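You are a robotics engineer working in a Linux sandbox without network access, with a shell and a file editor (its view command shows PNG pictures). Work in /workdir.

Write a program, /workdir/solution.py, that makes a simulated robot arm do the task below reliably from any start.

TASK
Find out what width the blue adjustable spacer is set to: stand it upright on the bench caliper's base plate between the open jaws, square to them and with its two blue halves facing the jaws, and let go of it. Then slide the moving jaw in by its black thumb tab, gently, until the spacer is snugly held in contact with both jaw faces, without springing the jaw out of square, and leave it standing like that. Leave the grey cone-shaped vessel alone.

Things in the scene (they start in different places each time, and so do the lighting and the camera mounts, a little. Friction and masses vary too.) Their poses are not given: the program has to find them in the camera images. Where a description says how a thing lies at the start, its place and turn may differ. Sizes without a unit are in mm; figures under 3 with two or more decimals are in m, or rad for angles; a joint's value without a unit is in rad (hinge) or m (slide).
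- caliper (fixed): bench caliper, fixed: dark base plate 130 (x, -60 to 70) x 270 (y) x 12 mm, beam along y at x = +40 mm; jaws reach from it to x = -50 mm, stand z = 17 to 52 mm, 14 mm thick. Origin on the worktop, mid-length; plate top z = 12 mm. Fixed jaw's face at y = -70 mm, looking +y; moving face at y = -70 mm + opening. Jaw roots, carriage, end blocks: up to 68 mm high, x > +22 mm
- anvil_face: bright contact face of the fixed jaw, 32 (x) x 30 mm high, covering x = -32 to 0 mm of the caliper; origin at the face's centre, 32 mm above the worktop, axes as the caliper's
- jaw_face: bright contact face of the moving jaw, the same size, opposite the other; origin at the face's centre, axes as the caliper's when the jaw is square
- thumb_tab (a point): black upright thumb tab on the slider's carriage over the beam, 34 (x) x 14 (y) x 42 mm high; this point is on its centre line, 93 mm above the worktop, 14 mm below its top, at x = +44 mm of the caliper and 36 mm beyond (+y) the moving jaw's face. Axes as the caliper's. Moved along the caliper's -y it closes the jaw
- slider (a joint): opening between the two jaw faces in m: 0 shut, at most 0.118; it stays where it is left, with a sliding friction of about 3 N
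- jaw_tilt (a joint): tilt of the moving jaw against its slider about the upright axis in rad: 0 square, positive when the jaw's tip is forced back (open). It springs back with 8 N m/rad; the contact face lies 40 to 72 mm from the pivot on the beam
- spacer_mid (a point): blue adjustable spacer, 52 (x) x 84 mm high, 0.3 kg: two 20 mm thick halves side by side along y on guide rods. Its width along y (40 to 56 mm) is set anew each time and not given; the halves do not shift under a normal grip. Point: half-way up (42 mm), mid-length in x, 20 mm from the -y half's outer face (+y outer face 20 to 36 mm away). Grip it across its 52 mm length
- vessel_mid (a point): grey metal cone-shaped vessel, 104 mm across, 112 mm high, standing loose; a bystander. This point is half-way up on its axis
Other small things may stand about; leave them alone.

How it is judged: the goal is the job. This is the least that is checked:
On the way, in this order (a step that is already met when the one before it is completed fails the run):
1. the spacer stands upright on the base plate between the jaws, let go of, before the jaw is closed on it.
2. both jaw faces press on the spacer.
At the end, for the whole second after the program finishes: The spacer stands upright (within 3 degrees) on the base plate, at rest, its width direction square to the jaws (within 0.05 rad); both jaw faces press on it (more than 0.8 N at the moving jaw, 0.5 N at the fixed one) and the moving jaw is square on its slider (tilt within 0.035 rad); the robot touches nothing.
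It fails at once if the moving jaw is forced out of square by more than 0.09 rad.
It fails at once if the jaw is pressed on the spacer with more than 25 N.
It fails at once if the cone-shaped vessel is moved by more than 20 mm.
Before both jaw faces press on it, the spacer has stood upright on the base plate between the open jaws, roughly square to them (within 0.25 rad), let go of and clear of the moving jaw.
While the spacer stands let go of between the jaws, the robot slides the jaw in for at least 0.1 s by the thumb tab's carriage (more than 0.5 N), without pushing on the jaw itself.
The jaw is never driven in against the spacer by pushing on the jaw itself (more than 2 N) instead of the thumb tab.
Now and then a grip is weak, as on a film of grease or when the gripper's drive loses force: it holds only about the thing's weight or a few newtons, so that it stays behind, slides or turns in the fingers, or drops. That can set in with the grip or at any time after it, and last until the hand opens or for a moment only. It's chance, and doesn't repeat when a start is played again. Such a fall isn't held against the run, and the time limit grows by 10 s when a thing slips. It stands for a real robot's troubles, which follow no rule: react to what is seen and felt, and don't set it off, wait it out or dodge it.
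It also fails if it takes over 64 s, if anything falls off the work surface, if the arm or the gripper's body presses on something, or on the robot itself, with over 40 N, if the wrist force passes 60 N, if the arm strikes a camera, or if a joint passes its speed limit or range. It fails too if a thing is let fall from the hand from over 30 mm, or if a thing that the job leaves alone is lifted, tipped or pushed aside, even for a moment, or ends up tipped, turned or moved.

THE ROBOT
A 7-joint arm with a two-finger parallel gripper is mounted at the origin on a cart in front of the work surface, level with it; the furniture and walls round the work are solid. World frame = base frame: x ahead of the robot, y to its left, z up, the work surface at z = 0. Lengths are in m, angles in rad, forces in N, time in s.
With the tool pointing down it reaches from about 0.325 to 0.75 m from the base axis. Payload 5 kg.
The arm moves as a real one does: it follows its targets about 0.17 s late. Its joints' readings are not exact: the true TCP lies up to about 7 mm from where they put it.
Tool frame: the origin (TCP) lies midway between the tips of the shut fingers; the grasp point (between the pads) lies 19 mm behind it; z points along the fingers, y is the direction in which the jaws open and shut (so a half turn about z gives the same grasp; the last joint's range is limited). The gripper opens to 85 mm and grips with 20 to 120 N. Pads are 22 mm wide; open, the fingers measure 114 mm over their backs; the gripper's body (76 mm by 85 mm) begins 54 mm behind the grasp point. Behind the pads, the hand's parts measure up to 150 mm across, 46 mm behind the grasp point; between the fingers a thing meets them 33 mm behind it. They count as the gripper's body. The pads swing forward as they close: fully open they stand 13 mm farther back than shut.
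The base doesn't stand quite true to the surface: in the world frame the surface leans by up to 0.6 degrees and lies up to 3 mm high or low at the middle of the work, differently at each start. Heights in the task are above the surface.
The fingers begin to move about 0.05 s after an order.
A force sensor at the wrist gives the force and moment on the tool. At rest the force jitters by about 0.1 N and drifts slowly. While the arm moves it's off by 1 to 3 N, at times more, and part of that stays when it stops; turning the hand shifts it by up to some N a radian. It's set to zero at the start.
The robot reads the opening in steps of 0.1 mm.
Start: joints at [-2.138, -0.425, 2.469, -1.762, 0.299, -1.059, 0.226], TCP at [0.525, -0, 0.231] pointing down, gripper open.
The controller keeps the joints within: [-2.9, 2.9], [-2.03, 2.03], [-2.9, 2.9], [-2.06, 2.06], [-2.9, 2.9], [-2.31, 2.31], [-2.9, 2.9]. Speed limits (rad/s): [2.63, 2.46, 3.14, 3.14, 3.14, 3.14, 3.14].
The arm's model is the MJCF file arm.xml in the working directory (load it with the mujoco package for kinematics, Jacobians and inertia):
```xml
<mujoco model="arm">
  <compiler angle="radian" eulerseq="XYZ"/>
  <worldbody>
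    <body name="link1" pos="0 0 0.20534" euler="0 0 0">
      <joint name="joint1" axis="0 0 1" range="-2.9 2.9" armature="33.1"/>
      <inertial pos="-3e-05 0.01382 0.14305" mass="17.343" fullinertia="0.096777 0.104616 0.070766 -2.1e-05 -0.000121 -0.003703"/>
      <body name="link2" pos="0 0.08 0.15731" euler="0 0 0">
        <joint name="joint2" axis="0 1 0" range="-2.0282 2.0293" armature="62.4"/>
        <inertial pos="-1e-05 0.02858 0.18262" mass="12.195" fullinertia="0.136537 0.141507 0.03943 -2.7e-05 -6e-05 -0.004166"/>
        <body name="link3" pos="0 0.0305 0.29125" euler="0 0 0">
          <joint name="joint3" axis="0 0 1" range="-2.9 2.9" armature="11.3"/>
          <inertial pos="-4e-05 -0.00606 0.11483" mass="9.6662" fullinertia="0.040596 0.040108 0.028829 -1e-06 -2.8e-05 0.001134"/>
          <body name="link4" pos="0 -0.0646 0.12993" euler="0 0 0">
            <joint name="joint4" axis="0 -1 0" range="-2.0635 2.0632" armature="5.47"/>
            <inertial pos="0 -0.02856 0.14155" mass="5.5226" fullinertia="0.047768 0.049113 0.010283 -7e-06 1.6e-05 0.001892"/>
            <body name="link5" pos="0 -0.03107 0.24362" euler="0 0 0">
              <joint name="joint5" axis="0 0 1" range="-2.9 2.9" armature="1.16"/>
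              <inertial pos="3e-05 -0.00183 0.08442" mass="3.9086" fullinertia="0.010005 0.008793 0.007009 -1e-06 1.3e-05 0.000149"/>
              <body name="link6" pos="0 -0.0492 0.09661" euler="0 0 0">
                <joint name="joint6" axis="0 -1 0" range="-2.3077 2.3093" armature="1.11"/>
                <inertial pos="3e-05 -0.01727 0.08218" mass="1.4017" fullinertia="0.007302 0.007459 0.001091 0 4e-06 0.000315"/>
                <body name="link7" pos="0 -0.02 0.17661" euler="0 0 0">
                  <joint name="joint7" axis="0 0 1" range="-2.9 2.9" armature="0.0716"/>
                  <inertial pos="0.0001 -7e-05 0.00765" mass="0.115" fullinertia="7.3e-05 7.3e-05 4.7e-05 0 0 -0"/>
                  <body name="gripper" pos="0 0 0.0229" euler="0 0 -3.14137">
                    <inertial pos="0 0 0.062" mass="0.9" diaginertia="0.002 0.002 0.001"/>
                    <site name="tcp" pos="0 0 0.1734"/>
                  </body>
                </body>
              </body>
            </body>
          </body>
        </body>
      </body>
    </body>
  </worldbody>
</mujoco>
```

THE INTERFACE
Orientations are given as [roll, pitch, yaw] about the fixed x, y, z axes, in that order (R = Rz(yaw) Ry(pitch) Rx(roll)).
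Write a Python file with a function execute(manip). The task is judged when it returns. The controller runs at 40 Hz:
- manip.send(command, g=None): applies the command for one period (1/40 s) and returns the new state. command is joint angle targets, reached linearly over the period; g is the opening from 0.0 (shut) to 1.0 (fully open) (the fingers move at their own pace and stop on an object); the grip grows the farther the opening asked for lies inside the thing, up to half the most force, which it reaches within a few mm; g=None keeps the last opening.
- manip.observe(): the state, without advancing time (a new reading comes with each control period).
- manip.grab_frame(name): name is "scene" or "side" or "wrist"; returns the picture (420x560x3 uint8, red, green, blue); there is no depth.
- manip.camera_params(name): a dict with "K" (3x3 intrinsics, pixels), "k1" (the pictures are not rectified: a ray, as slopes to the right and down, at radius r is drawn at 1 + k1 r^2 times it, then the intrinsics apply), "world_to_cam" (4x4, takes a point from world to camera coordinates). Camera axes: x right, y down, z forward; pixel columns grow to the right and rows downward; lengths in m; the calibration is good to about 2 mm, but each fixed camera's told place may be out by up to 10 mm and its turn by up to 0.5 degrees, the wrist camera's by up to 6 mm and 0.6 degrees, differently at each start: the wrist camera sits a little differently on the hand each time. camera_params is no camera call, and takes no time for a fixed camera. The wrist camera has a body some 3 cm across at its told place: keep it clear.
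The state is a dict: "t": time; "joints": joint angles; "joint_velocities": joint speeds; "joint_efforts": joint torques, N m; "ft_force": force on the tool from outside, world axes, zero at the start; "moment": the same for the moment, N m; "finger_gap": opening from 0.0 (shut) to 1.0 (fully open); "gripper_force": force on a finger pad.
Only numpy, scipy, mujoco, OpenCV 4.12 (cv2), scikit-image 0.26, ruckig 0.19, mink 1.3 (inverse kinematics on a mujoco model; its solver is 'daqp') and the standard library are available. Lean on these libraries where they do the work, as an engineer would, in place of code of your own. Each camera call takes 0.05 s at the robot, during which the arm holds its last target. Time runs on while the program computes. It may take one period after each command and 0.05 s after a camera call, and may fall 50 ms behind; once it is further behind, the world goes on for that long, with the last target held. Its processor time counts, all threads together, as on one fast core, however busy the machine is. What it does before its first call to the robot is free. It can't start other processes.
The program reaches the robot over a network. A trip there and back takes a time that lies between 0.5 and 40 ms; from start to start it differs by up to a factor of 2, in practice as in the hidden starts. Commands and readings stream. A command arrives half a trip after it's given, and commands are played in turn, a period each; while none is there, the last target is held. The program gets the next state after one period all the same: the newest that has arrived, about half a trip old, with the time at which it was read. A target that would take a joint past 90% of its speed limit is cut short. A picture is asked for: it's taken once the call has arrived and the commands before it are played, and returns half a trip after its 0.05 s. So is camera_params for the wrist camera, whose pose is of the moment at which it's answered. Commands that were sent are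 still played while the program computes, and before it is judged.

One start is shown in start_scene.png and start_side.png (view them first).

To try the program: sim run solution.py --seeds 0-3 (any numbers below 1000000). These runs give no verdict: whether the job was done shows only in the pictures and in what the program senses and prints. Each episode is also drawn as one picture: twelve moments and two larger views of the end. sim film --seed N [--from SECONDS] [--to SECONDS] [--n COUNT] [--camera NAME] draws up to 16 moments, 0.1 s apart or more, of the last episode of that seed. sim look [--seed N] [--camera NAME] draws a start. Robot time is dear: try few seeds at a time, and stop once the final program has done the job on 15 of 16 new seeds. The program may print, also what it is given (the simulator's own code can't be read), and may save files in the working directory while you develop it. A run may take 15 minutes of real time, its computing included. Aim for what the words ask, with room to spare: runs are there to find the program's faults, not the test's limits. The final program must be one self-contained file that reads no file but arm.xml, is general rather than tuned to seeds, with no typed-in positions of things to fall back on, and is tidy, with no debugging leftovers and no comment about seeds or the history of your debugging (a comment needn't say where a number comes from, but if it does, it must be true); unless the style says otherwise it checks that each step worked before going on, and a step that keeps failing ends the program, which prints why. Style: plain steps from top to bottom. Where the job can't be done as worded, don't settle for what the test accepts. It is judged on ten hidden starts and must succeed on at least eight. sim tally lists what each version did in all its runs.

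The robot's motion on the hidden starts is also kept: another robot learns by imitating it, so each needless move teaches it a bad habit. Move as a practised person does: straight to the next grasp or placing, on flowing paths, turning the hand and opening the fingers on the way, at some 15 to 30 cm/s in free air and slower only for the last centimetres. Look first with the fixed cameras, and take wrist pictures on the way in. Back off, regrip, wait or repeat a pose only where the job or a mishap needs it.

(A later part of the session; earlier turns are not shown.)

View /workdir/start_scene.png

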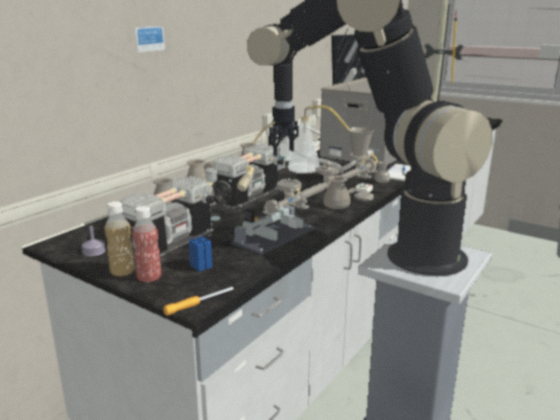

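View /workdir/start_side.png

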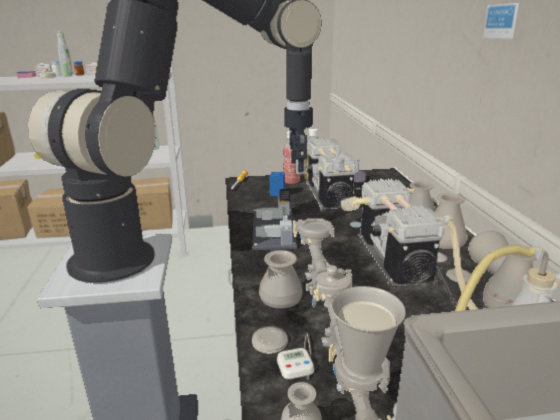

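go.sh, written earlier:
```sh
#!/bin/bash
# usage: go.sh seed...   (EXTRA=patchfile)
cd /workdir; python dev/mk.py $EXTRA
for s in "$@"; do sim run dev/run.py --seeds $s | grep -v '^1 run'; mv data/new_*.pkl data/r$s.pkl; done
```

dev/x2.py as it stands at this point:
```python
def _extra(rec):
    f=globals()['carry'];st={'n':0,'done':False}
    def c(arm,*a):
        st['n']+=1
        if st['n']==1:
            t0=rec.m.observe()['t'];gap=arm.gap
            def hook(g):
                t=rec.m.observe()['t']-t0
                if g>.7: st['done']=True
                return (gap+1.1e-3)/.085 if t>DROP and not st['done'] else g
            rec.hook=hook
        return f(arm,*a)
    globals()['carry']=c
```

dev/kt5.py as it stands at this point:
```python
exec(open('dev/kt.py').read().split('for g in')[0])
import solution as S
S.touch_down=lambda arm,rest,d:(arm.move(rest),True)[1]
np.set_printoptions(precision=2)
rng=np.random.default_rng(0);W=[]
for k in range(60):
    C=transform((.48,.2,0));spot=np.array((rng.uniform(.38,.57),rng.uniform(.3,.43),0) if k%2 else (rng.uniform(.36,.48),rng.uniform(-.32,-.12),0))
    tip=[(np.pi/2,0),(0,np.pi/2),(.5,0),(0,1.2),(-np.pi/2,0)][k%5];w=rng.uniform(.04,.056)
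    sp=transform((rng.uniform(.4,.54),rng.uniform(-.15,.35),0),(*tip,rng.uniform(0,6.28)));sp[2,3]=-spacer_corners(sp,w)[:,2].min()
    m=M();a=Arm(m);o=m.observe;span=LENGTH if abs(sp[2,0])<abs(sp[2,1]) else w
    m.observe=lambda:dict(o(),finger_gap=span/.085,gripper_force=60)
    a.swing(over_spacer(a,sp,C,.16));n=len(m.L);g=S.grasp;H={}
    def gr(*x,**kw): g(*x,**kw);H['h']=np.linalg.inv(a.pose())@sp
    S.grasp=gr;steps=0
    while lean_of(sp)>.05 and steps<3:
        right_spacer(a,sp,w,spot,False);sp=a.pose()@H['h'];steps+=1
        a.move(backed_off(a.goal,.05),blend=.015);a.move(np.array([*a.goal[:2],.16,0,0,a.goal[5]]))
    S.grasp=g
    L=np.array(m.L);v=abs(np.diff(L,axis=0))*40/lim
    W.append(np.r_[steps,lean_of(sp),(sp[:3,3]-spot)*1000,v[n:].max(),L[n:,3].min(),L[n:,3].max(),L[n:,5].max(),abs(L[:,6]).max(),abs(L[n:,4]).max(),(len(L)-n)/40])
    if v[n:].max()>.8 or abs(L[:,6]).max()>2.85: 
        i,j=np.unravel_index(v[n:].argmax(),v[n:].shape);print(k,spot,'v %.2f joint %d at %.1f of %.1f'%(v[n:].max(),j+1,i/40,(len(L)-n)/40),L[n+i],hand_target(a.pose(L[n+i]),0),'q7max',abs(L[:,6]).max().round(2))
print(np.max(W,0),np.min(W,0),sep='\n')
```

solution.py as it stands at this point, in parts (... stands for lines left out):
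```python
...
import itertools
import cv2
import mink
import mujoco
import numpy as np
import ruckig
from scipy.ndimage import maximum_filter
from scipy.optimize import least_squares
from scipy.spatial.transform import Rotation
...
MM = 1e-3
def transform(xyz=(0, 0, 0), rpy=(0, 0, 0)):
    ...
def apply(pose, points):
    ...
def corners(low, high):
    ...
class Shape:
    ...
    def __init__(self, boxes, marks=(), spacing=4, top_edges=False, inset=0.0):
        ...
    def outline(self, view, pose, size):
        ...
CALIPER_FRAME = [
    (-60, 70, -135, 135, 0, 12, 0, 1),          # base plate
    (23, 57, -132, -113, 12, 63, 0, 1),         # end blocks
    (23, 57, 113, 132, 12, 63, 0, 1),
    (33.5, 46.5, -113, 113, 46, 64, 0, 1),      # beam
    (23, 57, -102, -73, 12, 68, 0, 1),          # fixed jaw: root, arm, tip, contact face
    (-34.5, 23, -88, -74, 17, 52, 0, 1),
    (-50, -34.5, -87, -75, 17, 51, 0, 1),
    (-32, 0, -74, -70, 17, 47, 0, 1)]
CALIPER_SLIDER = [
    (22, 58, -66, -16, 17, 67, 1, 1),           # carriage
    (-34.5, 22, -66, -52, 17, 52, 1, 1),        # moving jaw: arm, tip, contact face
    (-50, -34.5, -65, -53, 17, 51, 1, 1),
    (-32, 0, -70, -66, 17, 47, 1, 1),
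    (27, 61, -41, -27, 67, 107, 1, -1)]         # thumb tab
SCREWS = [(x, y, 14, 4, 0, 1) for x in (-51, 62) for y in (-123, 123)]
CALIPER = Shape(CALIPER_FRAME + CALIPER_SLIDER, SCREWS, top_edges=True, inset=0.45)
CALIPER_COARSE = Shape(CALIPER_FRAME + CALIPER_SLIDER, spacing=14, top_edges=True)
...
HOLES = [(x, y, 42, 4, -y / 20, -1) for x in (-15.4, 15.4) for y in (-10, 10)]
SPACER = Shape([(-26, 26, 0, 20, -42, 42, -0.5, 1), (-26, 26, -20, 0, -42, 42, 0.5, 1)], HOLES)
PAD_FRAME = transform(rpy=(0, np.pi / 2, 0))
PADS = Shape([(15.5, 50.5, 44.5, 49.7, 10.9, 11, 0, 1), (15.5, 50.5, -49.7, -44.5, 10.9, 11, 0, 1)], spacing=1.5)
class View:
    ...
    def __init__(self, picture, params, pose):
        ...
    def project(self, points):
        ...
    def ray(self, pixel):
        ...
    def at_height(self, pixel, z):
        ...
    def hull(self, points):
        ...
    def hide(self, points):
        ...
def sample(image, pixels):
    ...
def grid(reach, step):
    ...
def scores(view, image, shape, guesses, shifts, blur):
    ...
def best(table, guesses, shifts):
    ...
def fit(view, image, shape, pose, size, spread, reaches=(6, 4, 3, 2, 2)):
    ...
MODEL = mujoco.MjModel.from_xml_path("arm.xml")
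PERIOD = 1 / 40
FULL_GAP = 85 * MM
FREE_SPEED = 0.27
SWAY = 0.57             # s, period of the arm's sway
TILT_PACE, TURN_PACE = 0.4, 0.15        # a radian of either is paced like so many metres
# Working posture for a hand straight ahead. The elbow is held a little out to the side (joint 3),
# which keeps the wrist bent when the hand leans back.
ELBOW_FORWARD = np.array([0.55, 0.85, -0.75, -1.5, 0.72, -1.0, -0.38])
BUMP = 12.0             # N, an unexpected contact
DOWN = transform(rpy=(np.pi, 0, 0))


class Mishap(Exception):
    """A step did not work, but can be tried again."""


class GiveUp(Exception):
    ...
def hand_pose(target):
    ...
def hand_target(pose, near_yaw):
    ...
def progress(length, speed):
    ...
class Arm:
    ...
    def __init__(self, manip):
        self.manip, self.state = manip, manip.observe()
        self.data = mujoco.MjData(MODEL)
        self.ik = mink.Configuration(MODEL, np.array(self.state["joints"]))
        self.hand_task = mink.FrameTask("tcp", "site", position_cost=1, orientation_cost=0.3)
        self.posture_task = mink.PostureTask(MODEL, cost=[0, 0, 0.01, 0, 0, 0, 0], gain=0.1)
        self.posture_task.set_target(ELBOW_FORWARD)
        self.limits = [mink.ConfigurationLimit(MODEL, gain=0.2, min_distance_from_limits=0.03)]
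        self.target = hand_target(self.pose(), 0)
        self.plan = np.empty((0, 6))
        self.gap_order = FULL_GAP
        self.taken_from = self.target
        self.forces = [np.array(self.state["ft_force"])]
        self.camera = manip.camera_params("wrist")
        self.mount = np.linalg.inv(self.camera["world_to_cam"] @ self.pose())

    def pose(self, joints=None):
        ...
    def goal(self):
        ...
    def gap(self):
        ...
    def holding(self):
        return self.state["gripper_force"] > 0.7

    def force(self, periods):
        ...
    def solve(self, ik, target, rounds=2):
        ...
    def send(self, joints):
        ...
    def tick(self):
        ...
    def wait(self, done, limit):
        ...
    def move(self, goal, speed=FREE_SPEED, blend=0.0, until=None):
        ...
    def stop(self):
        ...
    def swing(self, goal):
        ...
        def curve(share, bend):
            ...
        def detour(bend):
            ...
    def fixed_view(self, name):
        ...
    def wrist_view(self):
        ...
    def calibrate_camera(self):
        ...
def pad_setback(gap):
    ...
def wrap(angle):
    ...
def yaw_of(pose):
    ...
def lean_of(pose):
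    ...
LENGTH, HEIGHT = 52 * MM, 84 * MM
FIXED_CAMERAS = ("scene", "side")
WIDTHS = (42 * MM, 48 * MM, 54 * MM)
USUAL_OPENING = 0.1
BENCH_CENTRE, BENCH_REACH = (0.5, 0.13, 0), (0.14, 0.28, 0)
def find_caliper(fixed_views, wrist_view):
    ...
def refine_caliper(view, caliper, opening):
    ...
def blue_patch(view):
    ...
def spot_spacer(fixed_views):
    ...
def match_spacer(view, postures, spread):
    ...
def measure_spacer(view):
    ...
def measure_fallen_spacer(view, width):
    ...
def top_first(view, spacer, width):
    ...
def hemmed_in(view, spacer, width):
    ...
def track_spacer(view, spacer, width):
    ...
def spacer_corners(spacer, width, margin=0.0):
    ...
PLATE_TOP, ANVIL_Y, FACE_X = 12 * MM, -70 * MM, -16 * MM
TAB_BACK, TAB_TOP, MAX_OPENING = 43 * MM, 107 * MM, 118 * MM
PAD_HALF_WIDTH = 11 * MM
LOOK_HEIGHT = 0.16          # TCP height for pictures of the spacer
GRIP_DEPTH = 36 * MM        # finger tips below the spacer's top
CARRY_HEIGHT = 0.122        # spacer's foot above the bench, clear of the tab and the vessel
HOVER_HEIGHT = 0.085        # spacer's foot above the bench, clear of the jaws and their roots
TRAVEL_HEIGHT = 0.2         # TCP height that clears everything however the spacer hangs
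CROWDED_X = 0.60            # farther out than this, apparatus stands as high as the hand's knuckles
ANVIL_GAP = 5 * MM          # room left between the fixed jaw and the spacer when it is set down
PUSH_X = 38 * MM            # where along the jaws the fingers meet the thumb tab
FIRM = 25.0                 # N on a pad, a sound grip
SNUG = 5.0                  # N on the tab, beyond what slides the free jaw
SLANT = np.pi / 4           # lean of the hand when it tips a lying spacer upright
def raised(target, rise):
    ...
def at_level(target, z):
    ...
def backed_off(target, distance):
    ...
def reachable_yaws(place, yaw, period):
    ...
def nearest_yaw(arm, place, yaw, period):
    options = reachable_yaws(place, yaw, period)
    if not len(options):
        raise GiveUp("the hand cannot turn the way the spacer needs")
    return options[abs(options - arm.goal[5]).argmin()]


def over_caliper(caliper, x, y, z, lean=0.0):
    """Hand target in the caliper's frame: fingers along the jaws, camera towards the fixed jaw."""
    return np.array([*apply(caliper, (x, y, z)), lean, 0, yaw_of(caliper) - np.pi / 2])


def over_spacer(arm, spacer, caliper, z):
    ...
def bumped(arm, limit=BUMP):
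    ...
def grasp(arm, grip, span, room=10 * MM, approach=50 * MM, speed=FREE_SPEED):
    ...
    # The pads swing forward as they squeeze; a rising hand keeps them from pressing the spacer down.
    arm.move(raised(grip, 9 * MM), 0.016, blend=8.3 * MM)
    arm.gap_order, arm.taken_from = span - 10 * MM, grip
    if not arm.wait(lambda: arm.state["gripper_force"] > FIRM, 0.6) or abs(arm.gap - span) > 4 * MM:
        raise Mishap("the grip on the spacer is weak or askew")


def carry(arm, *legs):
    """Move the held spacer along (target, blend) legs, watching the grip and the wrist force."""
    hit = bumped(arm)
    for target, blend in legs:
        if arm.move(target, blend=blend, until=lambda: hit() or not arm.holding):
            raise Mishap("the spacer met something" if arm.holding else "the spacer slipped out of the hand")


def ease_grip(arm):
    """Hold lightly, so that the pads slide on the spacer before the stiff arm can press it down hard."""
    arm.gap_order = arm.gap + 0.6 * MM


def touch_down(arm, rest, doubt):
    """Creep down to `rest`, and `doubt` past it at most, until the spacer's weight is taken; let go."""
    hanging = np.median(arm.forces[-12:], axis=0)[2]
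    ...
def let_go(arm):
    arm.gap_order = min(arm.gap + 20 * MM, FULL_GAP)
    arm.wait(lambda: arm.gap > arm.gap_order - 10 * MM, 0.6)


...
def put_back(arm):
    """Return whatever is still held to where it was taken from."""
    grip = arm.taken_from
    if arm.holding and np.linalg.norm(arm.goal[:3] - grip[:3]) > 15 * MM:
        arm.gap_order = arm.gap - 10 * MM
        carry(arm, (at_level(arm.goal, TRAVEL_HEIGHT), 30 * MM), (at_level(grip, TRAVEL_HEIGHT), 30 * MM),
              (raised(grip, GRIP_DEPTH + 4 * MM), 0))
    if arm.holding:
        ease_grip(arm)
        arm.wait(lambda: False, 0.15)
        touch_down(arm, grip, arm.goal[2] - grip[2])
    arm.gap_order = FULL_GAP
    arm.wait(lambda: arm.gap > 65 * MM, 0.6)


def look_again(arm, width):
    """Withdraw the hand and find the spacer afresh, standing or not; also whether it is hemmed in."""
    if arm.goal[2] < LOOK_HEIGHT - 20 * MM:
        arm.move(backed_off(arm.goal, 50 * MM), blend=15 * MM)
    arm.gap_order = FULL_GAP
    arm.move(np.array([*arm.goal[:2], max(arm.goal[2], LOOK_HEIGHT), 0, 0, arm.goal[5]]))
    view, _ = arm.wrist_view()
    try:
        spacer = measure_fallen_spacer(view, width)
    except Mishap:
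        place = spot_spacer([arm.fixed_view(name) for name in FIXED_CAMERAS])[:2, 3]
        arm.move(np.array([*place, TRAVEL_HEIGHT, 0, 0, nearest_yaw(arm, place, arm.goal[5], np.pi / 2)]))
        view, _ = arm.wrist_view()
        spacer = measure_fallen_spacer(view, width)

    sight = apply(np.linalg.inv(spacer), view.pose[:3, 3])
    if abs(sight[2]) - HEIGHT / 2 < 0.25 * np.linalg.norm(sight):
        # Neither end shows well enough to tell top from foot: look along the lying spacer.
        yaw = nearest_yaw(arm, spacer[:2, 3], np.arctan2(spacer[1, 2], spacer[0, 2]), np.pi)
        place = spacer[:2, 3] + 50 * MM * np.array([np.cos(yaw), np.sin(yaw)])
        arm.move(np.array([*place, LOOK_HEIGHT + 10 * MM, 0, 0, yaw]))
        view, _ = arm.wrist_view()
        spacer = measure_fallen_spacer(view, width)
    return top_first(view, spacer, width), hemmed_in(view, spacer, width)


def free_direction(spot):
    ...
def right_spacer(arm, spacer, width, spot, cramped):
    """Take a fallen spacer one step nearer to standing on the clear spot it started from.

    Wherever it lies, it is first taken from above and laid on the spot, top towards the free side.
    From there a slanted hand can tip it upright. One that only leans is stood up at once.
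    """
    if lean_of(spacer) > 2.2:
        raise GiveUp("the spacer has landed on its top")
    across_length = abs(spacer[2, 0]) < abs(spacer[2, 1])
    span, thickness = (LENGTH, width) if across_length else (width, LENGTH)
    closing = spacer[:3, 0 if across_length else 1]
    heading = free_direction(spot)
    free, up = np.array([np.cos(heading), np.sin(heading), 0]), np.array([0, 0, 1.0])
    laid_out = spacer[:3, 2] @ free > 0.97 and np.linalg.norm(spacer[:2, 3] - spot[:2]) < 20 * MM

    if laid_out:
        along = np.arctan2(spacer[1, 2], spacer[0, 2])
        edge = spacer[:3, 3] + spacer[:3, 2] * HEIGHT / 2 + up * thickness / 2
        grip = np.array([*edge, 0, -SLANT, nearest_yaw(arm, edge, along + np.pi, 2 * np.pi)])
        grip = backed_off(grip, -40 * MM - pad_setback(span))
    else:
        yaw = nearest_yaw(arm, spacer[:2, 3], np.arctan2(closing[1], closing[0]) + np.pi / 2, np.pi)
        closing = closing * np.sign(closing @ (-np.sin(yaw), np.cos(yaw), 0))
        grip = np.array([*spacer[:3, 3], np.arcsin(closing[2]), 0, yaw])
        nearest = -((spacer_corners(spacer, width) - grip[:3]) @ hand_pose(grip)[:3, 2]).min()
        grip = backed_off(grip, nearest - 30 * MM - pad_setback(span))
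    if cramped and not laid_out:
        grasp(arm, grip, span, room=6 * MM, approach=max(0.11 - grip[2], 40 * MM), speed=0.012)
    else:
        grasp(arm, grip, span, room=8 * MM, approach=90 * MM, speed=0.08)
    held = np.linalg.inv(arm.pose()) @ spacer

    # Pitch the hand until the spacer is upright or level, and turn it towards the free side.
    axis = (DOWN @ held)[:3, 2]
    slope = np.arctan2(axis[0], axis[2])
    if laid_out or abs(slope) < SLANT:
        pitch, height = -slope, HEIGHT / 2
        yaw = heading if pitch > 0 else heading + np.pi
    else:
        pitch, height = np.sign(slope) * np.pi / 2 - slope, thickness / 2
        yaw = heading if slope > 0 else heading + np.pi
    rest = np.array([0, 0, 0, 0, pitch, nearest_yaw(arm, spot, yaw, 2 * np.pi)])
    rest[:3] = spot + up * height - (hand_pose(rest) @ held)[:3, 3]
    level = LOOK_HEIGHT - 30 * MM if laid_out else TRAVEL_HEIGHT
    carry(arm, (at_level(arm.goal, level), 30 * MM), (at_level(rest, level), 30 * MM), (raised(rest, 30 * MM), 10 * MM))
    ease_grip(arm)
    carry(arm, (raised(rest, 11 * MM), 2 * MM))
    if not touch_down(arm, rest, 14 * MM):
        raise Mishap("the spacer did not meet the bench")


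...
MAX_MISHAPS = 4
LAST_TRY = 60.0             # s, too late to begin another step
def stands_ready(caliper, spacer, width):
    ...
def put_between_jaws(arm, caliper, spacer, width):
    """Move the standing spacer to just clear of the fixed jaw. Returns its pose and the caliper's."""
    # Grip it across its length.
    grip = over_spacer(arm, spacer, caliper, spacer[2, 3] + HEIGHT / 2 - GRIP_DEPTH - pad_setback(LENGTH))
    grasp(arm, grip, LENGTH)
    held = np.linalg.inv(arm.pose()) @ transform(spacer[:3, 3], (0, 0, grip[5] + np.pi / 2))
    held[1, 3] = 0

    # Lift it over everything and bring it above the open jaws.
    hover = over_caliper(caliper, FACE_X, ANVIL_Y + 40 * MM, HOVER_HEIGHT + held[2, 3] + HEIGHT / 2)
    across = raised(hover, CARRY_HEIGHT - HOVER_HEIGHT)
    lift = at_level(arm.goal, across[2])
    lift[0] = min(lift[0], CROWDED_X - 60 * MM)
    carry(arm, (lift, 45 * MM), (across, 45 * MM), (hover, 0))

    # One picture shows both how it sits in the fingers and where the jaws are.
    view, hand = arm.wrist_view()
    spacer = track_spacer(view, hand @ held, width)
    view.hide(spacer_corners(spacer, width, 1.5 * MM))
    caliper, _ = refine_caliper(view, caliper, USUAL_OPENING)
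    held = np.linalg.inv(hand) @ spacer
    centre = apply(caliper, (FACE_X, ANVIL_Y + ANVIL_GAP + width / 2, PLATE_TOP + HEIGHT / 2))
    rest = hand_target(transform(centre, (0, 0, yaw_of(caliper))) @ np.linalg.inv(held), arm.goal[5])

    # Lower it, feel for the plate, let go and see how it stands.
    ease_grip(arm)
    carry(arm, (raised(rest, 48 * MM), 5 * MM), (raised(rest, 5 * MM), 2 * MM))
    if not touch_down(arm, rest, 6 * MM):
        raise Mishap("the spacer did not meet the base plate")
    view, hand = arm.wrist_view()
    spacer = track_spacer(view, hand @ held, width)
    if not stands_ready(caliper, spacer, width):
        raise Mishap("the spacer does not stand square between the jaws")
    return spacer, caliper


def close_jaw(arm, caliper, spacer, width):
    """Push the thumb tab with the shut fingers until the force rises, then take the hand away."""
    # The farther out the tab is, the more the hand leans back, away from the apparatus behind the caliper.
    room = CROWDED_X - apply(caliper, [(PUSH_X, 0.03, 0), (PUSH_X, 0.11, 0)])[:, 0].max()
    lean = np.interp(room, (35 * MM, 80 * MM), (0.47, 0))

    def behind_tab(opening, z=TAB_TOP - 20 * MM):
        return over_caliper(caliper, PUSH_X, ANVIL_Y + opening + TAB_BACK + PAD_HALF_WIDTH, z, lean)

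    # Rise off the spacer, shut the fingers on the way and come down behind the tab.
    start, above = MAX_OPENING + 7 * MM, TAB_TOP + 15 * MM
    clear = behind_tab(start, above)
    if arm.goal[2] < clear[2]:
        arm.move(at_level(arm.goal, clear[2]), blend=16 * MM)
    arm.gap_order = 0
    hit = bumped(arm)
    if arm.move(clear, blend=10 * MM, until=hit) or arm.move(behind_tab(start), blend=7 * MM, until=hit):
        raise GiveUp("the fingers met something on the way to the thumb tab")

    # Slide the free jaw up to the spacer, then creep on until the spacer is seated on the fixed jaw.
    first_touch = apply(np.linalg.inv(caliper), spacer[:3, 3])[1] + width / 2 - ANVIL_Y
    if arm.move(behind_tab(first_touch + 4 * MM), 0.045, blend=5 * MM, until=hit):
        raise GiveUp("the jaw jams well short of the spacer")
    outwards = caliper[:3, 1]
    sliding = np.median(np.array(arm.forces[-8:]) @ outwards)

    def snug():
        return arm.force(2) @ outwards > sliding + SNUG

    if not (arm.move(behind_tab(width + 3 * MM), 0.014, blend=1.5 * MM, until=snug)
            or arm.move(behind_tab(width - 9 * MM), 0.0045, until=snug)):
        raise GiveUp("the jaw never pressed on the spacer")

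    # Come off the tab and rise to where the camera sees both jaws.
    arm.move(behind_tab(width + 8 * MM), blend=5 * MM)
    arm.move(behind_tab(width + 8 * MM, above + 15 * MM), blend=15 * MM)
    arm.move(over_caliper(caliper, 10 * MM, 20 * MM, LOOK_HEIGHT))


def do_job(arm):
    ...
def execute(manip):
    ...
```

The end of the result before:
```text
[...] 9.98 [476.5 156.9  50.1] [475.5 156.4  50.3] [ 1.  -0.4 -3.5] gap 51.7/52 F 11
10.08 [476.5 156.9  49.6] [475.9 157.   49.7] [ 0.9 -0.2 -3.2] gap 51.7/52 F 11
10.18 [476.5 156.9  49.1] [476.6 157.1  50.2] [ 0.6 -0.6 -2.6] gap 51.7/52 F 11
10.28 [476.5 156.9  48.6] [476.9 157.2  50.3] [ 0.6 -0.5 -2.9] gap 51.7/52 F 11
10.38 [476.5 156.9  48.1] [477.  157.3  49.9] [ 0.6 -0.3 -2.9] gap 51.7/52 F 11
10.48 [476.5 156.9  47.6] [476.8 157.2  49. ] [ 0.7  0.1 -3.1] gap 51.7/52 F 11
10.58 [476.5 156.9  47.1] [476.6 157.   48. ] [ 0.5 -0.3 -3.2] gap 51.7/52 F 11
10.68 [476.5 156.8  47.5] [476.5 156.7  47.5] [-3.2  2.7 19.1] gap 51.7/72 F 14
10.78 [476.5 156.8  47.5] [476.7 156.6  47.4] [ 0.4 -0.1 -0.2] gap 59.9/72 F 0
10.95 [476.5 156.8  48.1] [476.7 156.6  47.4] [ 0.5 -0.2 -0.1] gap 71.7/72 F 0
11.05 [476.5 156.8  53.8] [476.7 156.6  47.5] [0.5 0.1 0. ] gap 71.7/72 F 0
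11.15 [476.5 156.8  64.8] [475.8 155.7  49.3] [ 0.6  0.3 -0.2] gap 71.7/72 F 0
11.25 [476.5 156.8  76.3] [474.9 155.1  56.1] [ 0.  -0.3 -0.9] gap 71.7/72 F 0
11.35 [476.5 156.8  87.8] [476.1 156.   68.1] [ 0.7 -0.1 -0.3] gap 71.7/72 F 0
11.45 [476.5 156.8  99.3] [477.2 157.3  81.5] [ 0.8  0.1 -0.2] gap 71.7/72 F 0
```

```bash
cd /workdir && python - <<'E'
s=open('solution.py').read()
def R(a,b):
    global s
    assert s.count(a)==1,(a,s.count(a)); s=s.replace(a,b)
R('''        return self.state["gripper_force"] > 0.7
''','''        return self.state["gripper_force"] > TOUCH
''')
R('''BUMP = 12.0             # N, an unexpected contact
''','''BUMP = 12.0             # N, an unexpected contact
TOUCH = 0.7             # N on a pad, something is between the fingers
''')
R('''def carry(arm, *legs):
    """Move the held spacer along (target, blend) legs, watching the grip and the wrist force."""
    hit = bumped(arm)
    for target, blend in legs:
        if arm.move(target, blend=blend, until=lambda: hit() or not arm.holding):
            raise Mishap("the spacer met something" if arm.holding else "the spacer slipped out of the hand")
''','''def carry(arm, *legs, least_grip=TOUCH):
    """Move the held spacer along (target, blend) legs, watching the grip and the wrist force."""
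    hit = bumped(arm)
    for target, blend in legs:
        if arm.move(target, blend=blend, until=lambda: hit() or arm.state["gripper_force"] < least_grip):
            raise Mishap("the spacer met something" if hit() else "the grip on the spacer gave way")
''')
R('''    grip = arm.taken_from
    if arm.holding and np.linalg.norm(arm.goal[:3] - grip[:3]) > 15 * MM:
        arm.gap_order = arm.gap - 10 * MM
        carry(arm, (at_level(arm.goal, TRAVEL_HEIGHT), 30 * MM), (at_level(grip, TRAVEL_HEIGHT), 30 * MM),
              (raised(grip, GRIP_DEPTH + 4 * MM), 0))
    if arm.holding:
        ease_grip(arm)
        arm.wait(lambda: False, 0.15)
        touch_down(arm, grip, arm.goal[2] - grip[2])
''','''    grip = arm.taken_from
    if arm.wait(lambda: arm.holding, 0.2):
        if np.linalg.norm(arm.goal[:2] - grip[:2]) > 25 * MM:
            arm.gap_order = arm.gap - 10 * MM
            carry(arm, (at_level(arm.goal, TRAVEL_HEIGHT), 30 * MM), (at_level(grip, TRAVEL_HEIGHT), 30 * MM))
        # It may hang lower in the fingers than it was gripped.
        doubt = np.clip(arm.goal[2] - grip[2], 2 * MM, GRIP_DEPTH)
        carry(arm, (raised(grip, doubt), 0))
        ease_grip(arm)
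        touch_down(arm, raised(grip, doubt - 5 * MM), doubt)
''')
R('''    carry(arm, (lift, 45 * MM), (across, 45 * MM), (hover, 0))
''','''    carry(arm, (lift, 45 * MM), least_grip=FIRM)
    carry(arm, (across, 45 * MM), (hover, 0))
''')
R('''    ease_grip(arm)
    carry(arm, (raised(rest, 48 * MM), 5 * MM), (raised(rest, 5 * MM), 2 * MM))
''','''    carry(arm, (raised(rest, 48 * MM), 5 * MM))
    ease_grip(arm)
    carry(arm, (raised(rest, 5 * MM), 2 * MM))
''')
R('''    arm.gap_order = arm.gap + 0.6 * MM
''','''    if arm.state["gripper_force"] > FIRM:
        arm.gap_order = arm.gap + 0.6 * MM
''')
open('solution.py','w').write(s)
E
ev(){ python dev/show.py $1 | sed 's/ *fit [A-Z]* [0-9.]*;//g'; }
(cat dev/x2.py; echo DROP=0.2) > dev/x.py; EXTRA=dev/x.py dev/go.sh 10; ev 10
(cat dev/x2.py; echo DROP=1.2) > dev/x.py; EXTRA=dev/x.py dev/go.sh 3; ev 3
```

```text
seed 10: ran (7.07 s, 0.42 s of it while the program computed)
  peaks (forces smoothed over 0.04 s; joint_speed as a share of its limit): {'wrist_N': 4.49, 'joint_speed': 0.65}
  printed:
    job
        spacer, caliper = put_between_jaws(arm, caliper, spacer, width)
                          ~~~~~~~~~~~~~~~~^^^^^^^^^^^^^^^^^^^^^^^^^^^^^
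      File "/workdir/dev/run.py", line 949, in g
        t=rec.m.observe()['t'];r=f(*a,**k)
                                 ~^^^^^^^^
      File "/workdir/dev/run.py", line 816, in put_between_jaws
        carry(arm, (lift, 45 * MM), least_grip=FIRM)
        ~~~~~^^^^^^^^^^^^^^^^^^^^^^^^^^^^^^^^^^^^^^^
    TypeError: _extra.<locals>.c() got an unexpected keyword argument 'least_grip'
seed 10 drawn, picture: /workdir/pics/film_35_10.png

find_caliper    0.22-0.54 [448.0 156.0 0.0|0.000 0.000 -0.240]
spot_spacer     0.54-0.59 [538.9 383.7 46.7|0.000 0.000 2.967]
measure_spacer  3.95-4.00 [538.5 376.5 38.1|0.005 0.013 0.240] 0.0437
grasp           4.00-5.78 
seed 3: ran (6.92 s, 0.47 s of it while the program computed)
  peaks (forces smoothed over 0.04 s; joint_speed as a share of its limit): {'wrist_N': 3.81, 'joint_speed': 0.67}
  printed:
    job
        spacer, caliper = put_between_jaws(arm, caliper, spacer, width)
                          ~~~~~~~~~~~~~~~~^^^^^^^^^^^^^^^^^^^^^^^^^^^^^
      File "/workdir/dev/run.py", line 949, in g
        t=rec.m.observe()['t'];r=f(*a,**k)
                                 ~^^^^^^^^
      File "/workdir/dev/run.py", line 816, in put_between_jaws
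        carry(arm, (lift, 45 * MM), least_grip=FIRM)
        ~~~~~^^^^^^^^^^^^^^^^^^^^^^^^^^^^^^^^^^^^^^^
    TypeError: _extra.<locals>.c() got an unexpected keyword argument 'least_grip'
seed 3 drawn, picture: /workdir/pics/film_36_3.png

find_caliper    0.22-0.55 [448.0 32.5 0.0|0.000 0.000 0.000]
spot_spacer     0.55-0.61 [498.2 368.2 40.2|0.000 0.000 2.618]
measure_spacer  3.76-3.84 [490.8 379.2 34.0|-0.009 0.013 2.585] 0.0474
grasp           3.84-5.62
```

```bash
cd /workdir && sed -i 's/def c(arm,\*a)/def c(arm,*a,**k)/; s/return f(arm,\*a)/return f(arm,*a,**k)/' dev/x2.py
cat > dev/drop.sh <<'E'
#!/bin/bash
cd /workdir; (cat dev/x2.py; echo DROP=$2) > dev/x.py; EXTRA=dev/x.py dev/go.sh $1; python dev/show.py $1 | sed 's/ *fit [A-Z]* [0-9.]*;//g'
E
chmod +x dev/drop.sh; dev/drop.sh 10 0.2
```

```text
seed 10: ran (24.4 s, 0.58 s of it while the program computed)
  peaks (forces smoothed over 0.04 s; joint_speed as a share of its limit): {'wrist_N': 9.58, 'joint_speed': 0.65}
  printed:
    Mishap: the grip on the spacer gave way.
    The spacer is set to 44.3 mm by the caliper (43.7 mm by the camera alone).
seed 10 drawn, picture: /workdir/pics/film_37_10.png

find_caliper    0.22-0.38 [448.0 156.0 0.0|0.000 0.000 -0.240]
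spot_spacer     0.38-0.38 [538.9 383.7 46.7|0.000 0.000 2.967]
measure_spacer  3.79-3.79 [538.5 376.5 38.1|0.005 0.013 0.239] 0.0437
grasp           3.79-5.57 
put_back        5.84-6.19
measure_fallen_spacer 7.67-7.80 [540.2 377.6 36.9|0.006 -0.001 0.238]
look_again      6.19-7.85 [540.2 377.6 36.9|0.006 -0.001 0.238] False
grasp           7.85-9.62
track_spacer    12.31-12.31 [424.5 130.1 123.3|0.002 -0.003 -0.234]
refine_caliper  12.31-12.38 [450.9 149.3 -3.0|-0.001 -0.002 -0.217] 0.0825
touch_down      13.70-15.25 True
track_spacer    15.30-15.30 [425.9 110.5 51.1|-0.001 0.001 -0.221]
put_between_jaws 7.85-15.30 [425.9 110.5 51.1|-0.001 0.001 -0.221] [450.9 149.3 -3.0|-0.001 -0.002 -0.217]
close_jaw       15.30-22.82
track_spacer    22.98-22.98 [424.8 105.9 47.5|0.007 -0.001 -0.230]
refine_caliper  22.98-23.10 [451.2 148.4 -2.7|-0.000 0.001 -0.217] 0.0443
```

```bash
cd /workdir && dev/drop.sh 3 1.15
```

```text
seed 3: stopped at 10.50 s: the force at the wrist passed 60 N (10.5 s, 0.56 s of it while the program computed)
  peaks (forces smoothed over 0.04 s; joint_speed as a share of its limit): {'wrist_N': 61.6, 'joint_speed': 0.67}
  printed:
    Mishap: the grip on the spacer gave way.
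    Mishap: the hand met something on the way to the spacer.
    Mishap: the spacer met something.
seed 3 drawn, picture: /workdir/pics/film_38_3.png

find_caliper    0.22-0.46 [448.0 32.5 0.0|0.000 0.000 0.000]
spot_spacer     0.46-0.52 [498.2 368.2 40.2|0.000 0.000 2.618]
measure_spacer  3.67-3.72 [490.8 379.1 34.0|-0.009 0.013 2.585] 0.0474
grasp           3.72-5.49 
put_back        6.72-7.07
measure_fallen_spacer 7.94-8.04 [565.9 241.1 17.7|1.864 1.545 0.997]
measure_fallen_spacer 9.45-9.56 [562.3 242.2 19.3|2.345 1.555 1.473]
look_again      7.07-9.56 [562.3 242.2 19.3|2.345 1.555 1.473] False
```

```bash
cd /workdir && python dev/show.py 3 9.5 10.6 2; sim film --seed 3 --from 9.6 --to 10.5 --n 6 --camera scene
```

View /workdir/a.png

View /workdir/pics/film_38_3.png

```text
9.61 [598.2 203.  169.9] [598.1 203.7 170.4] [-0.  -0.6 -0.4] gap 85.0/63 F 0
9.66 [597.7 203.6 168.9] [598.1 203.7 170.5] [ 0.1 -0.5 -0.3] gap 79.4/63 F 0
9.71 [596.4 204.9 166.6] [598.1 203.8 170.5] [-0.  -0.6 -0.4] gap 72.8/63 F 0
9.76 [594.3 207.1 162.6] [598.  203.9 170.3] [ 0.1 -0.5  0.2] gap 65.9/63 F 0
9.81 [591.4 210.1 157.3] [597.7 204.1 169.2] [ 0.4 -0.5  0.2] gap 63.4/63 F 0
9.86 [588.3 213.5 151.4] [596.9 204.8 166.7] [ 0.3 -1.   0.1] gap 63.3/63 F 0
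9.91 [585.1 216.9 145.4] [595.  206.4 162.8] [ 0.5 -1.1  0.5] gap 63.3/63 F 0
9.96 [581.8 220.2 139.4] [592.2 209.  157.9] [ 0.2 -1.2 -0.4] gap 63.3/63 F 0
10.01 [578.6 223.6 133.4] [589.  212.5 152.3] [ 0.1 -0.8 -0.6] gap 63.3/63 F 0
10.06 [575.4 227.  127.5] [585.5 216.5 146.3] [ 0.1  0.1 -0.7] gap 63.3/63 F 0
10.11 [572.2 230.4 121.5] [582.  220.6 140.2] [-0.1  0.  -0.6] gap 63.3/63 F 0
10.16 [569.  233.8 115.5] [578.5 224.5 134. ] [ 0.1 -0.6 -0.8] gap 63.3/63 F 0
10.21 [566.1 236.9 110. ] [575.2 228.1 127.9] [ 0.  -0.4 -0.5] gap 63.3/63 F 0
10.26 [563.8 239.3 105.7] [572.  231.3 122. ] [ 0.3 -1.2 -0.2] gap 63.3/63 F 0
10.31 [562.4 240.8 102.6] [569.  234.3 116.3] [-0.9 -0.9 -0.6] gap 63.3/63 F 0
10.36 [561.7 241.5 100.8] [566.3 236.9 111.2] [-0.6 -0.7 -1. ] gap 63.3/63 F 0
10.41 [561.6 241.6  99.5] [564.  239.1 107. ] [-0.6 -0.1 -1.4] gap 63.3/63 F 0
10.46 [561.6 241.6  98.1] [563.1 240.3 104.2] [  3.2 -14.9  51.2] gap 63.4/63 F 24
picture: /workdir/pics/part_8_3.png
```

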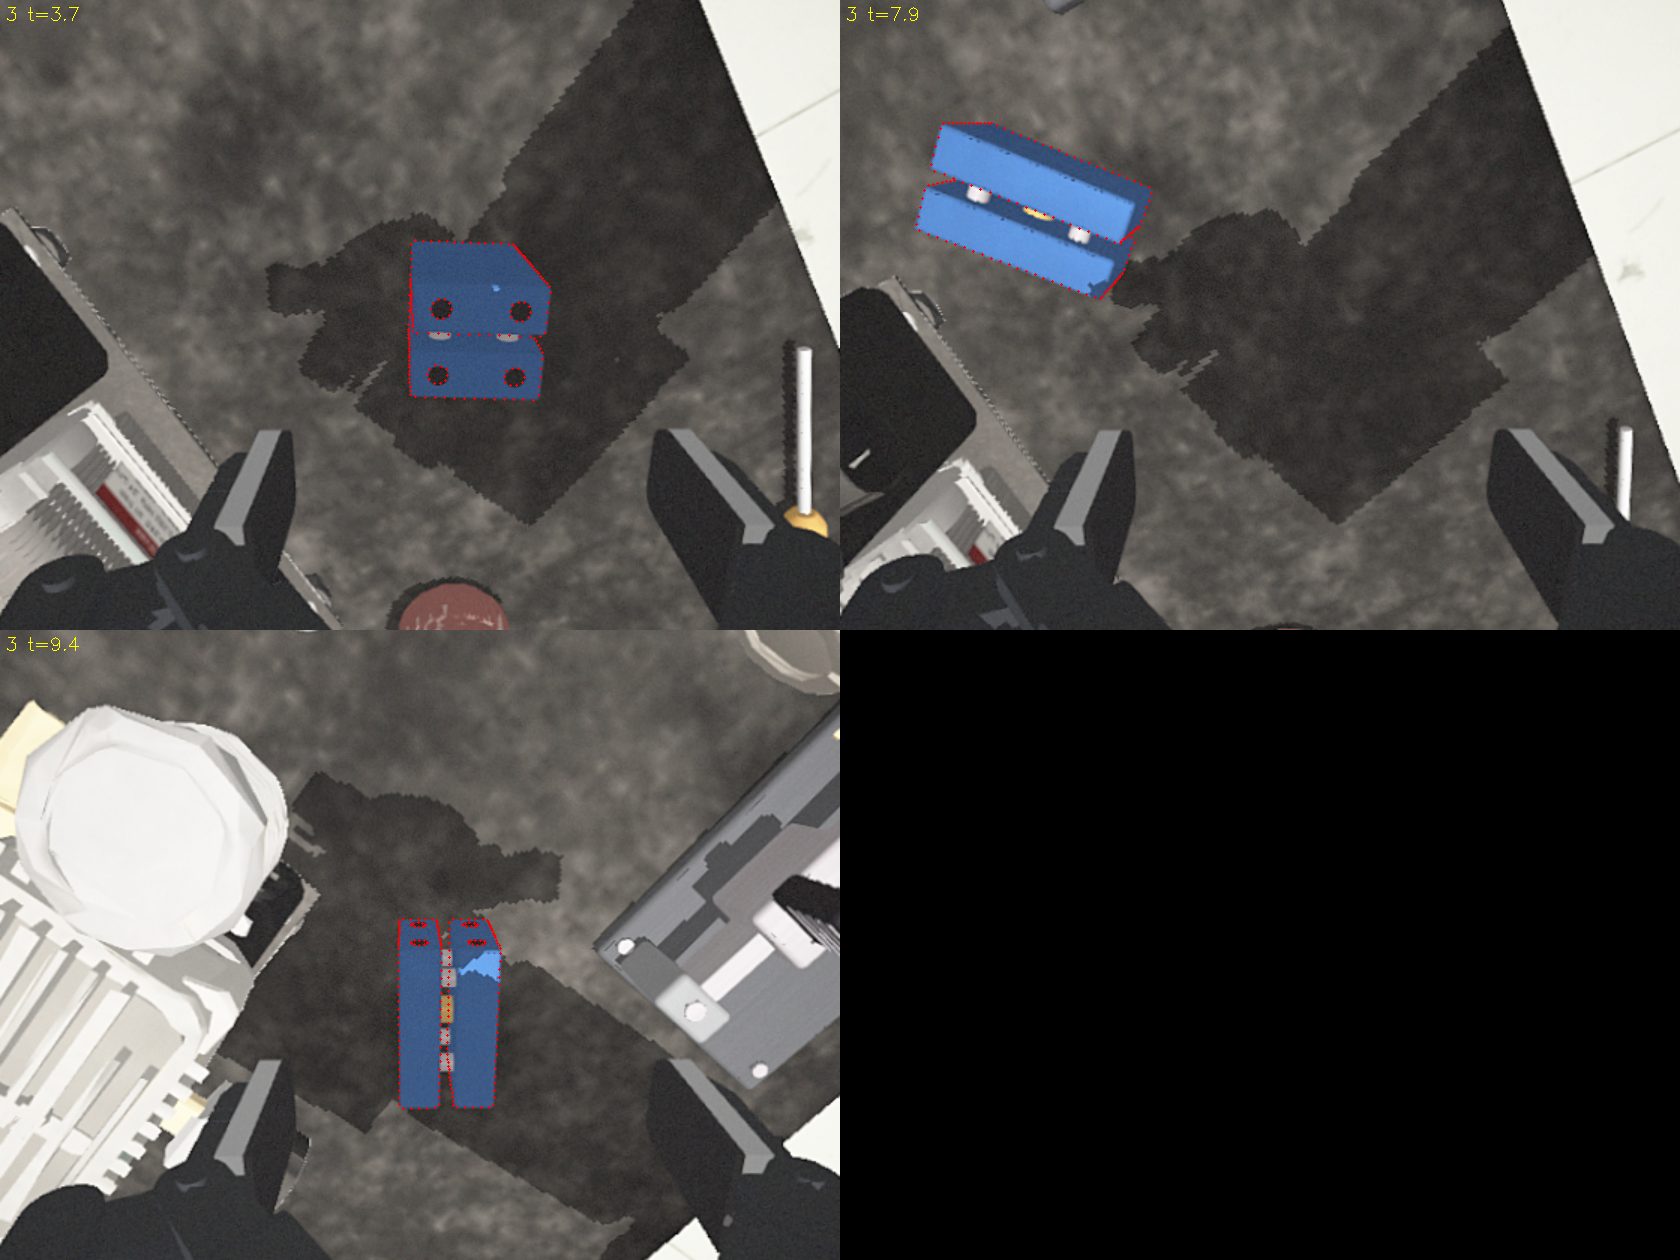

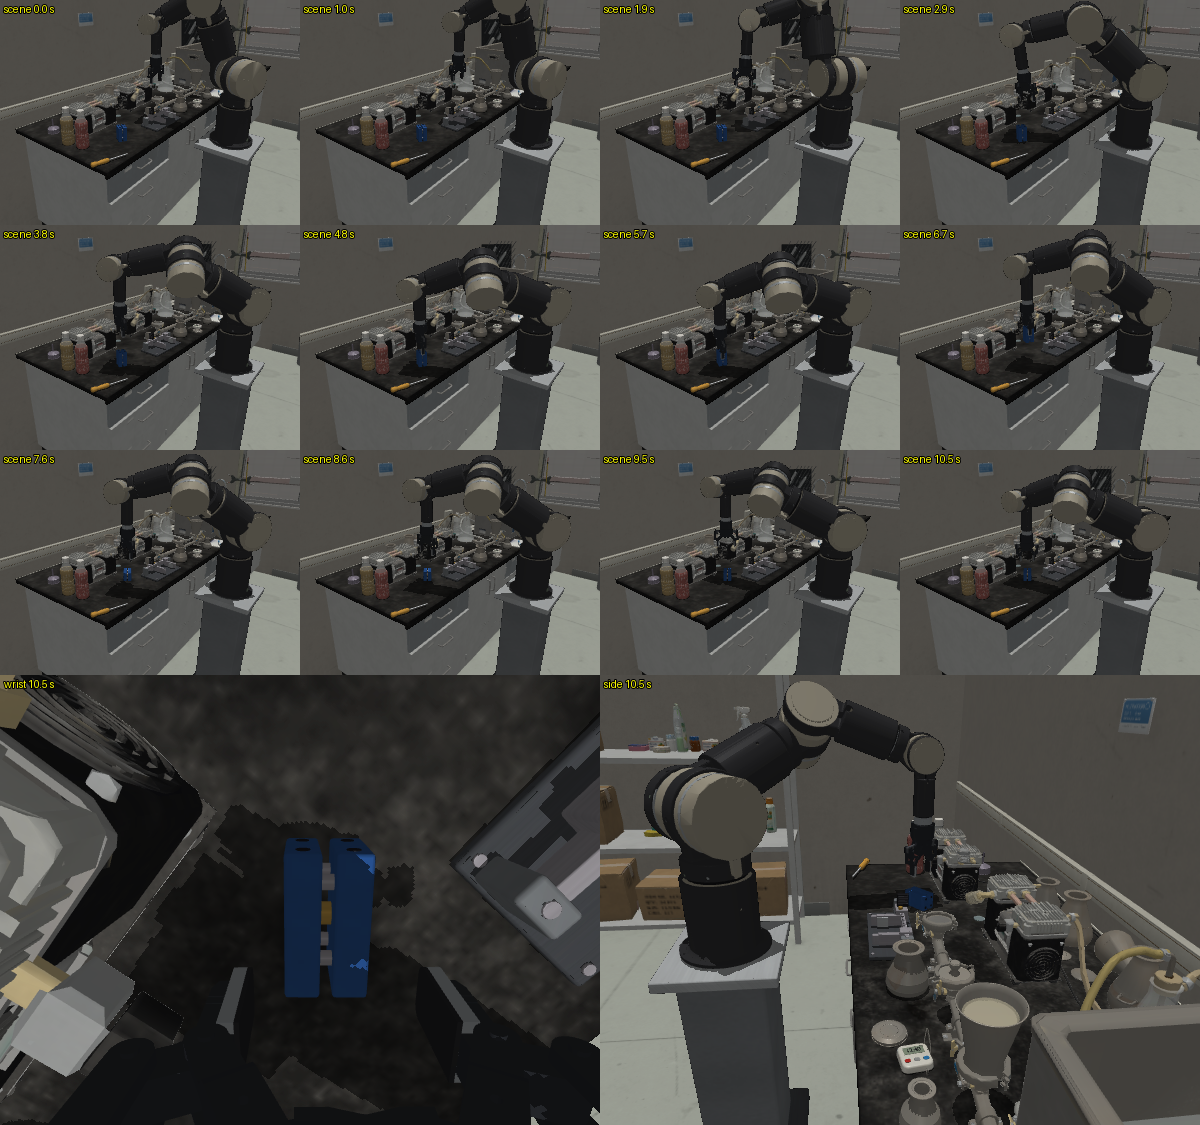

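```bash
cd /workdir && python - <<'E'
s=open('solution.py').read()
def R(a,b):
    global s
    assert s.count(a)==1,(a,s.count(a)); s=s.replace(a,b)
R("        self.taken_from = self.target\n","        self.taken_from = None\n")
R('''        return self.state["gripper_force"] > TOUCH
''','''        return self.taken_from is not None and self.state["gripper_force"] > TOUCH
''')
R('''    arm.gap_order = min(arm.gap + 20 * MM, FULL_GAP)
''','''    arm.gap_order, arm.taken_from = min(arm.gap + 20 * MM, FULL_GAP), None
''')
R('''    arm.gap_order = FULL_GAP
    arm.wait(lambda: arm.gap > 65 * MM, 0.6)
''','''    if arm.taken_from is not None:
        arm.gap_order, arm.taken_from = max(arm.gap, LENGTH) + 16 * MM, None
        arm.wait(lambda: arm.gap > arm.gap_order - 8 * MM, 0.6)
''')
R('''def over_caliper(''','''def lean_away(x):
    """How far the hand leans back from the apparatus behind the work, with its fingers this far out."""
    return np.interp(CROWDED_X - x, (35 * MM, 80 * MM), (0.47, 0))


def over_caliper(''')
R('''    # The farther out the tab is, the more the hand leans back, away from the apparatus behind the caliper.
    room = CROWDED_X - apply(caliper, [(PUSH_X, 0.03, 0), (PUSH_X, 0.11, 0)])[:, 0].max()
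    lean = np.interp(room, (35 * MM, 80 * MM), (0.47, 0))
''','''    lean = lean_away(apply(caliper, [(PUSH_X, 0.03, 0), (PUSH_X, 0.11, 0)])[:, 0].max())
''')
R('''        grip = np.array([*spacer[:3, 3], np.arcsin(closing[2]), 0, yaw])
''','''        pitch = -np.sign(np.cos(yaw)) * lean_away(spacer[0, 3] + 20 * MM)
        grip = np.array([*spacer[:3, 3], np.arcsin(closing[2]), pitch, yaw])
''')
R('''    if cramped and not laid_out:
        grasp(arm, grip, span, room=6 * MM, approach=max(0.11 - grip[2], 40 * MM), speed=0.012)
''','''    knuckles = apply(hand_pose(grip), [(0, side * 75 * MM, -65 * MM) for side in (-1, 1)])
    if not laid_out and (cramped or knuckles[:, 0].max() > CROWDED_X):
        grasp(arm, grip, span, room=6 * MM, approach=0.12, speed=0.013)
''')
open('solution.py','w').write(s)
E
sed -i 's/rng.uniform(.4,.54),rng.uniform(-.15,.35)/rng.uniform(.4,.58),rng.uniform(-.15,.35)/' dev/kt5.py; python dev/kt5.py
```

```text
1 [0.5  0.39 0.  ] v 0.90 joint 7 at 5.6 of 29.4 [ 0.98  0.77 -0.71 -1.5   0.8  -0.65 -0.52] [ 0.55  0.28  0.2  -0.   -0.47  0.5 ] q7max 2.29
8 [ 0.37 -0.15  0.  ] v 0.82 joint 7 at 12.5 of 28.9 [ 0.22  0.67 -0.84 -2.03  1.12 -0.49 -0.87] [ 0.35 -0.19  0.13  0.   -0.36 -0.52] q7max 2.87
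14 [ 0.41 -0.17  0.  ] v 1.01 joint 7 at 4.3 of 27.8 [ 0.63  0.74 -0.82 -1.75  0.46 -0.49  0.35] [ 0.52 -0.11  0.2   0.   -0.47 -0.66] q7max 2.81
15 [0.56 0.43 0.  ] v 1.11 joint 7 at 12.2 of 32.4 [ 1.16  0.94 -0.79 -1.3   0.71 -0.7  -0.07] [ 0.56  0.39  0.2   0.   -0.47  0.37] q7max 2.18
16 [ 0.38 -0.13  0.  ] v 0.53 joint 7 at 13.4 of 33.9 [ 0.23  1.13 -0.75 -0.85  0.63 -1.82 -0.11] [ 0.46 -0.02  0.2  -0.    0.47 -0.22] q7max 2.87
18 [ 0.36 -0.17  0.  ] v 0.81 joint 7 at 12.3 of 28.7 [ 0.16  0.65 -0.8  -2.03  1.07 -0.46 -0.82] [ 0.35 -0.21  0.13  0.   -0.36 -0.57] q7max 2.87
24 [ 0.41 -0.14  0.  ] v 1.10 joint 7 at 4.4 of 28.2 [ 0.81  0.64 -0.82 -1.84  0.65 -0.45 -0.12] [ 0.51  0.    0.2   0.   -0.47 -0.2 ] q7max 2.86
29 [0.55 0.41 0.  ] v 1.67 joint 4 at 5.5 of 28.3 [ 0.37  1.47 -0.75  0.23  1.24 -2.01 -1.84] [ 0.55  0.4   0.2  -0.   -0.47  2.54] q7max 2.38
40 [ 0.38 -0.13  0.  ] v 0.66 joint 7 at 4.7 of 24.2 [ 0.51  0.64 -0.74 -1.63  0.48 -1.06 -1.12] [ 0.41 -0.04  0.2  -0.   -0.    0.76] q7max 2.87
58 [ 0.41 -0.12  0.  ] v 0.70 joint 7 at 11.2 of 27.6 [ 0.21  0.61 -0.7  -2.01  1.04 -0.43 -0.9 ] [ 0.39 -0.17  0.12 -0.   -0.38 -0.35] q7max 2.87
[ 2.    0.    0.03  0.05 42.05  1.67 -1.33  2.03 -0.33  2.87  1.67 37.02]
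[ 1.    0.   -0.   -0.   42.    0.2  -2.03 -1.32 -1.04  1.16  0.69  8.68]
```

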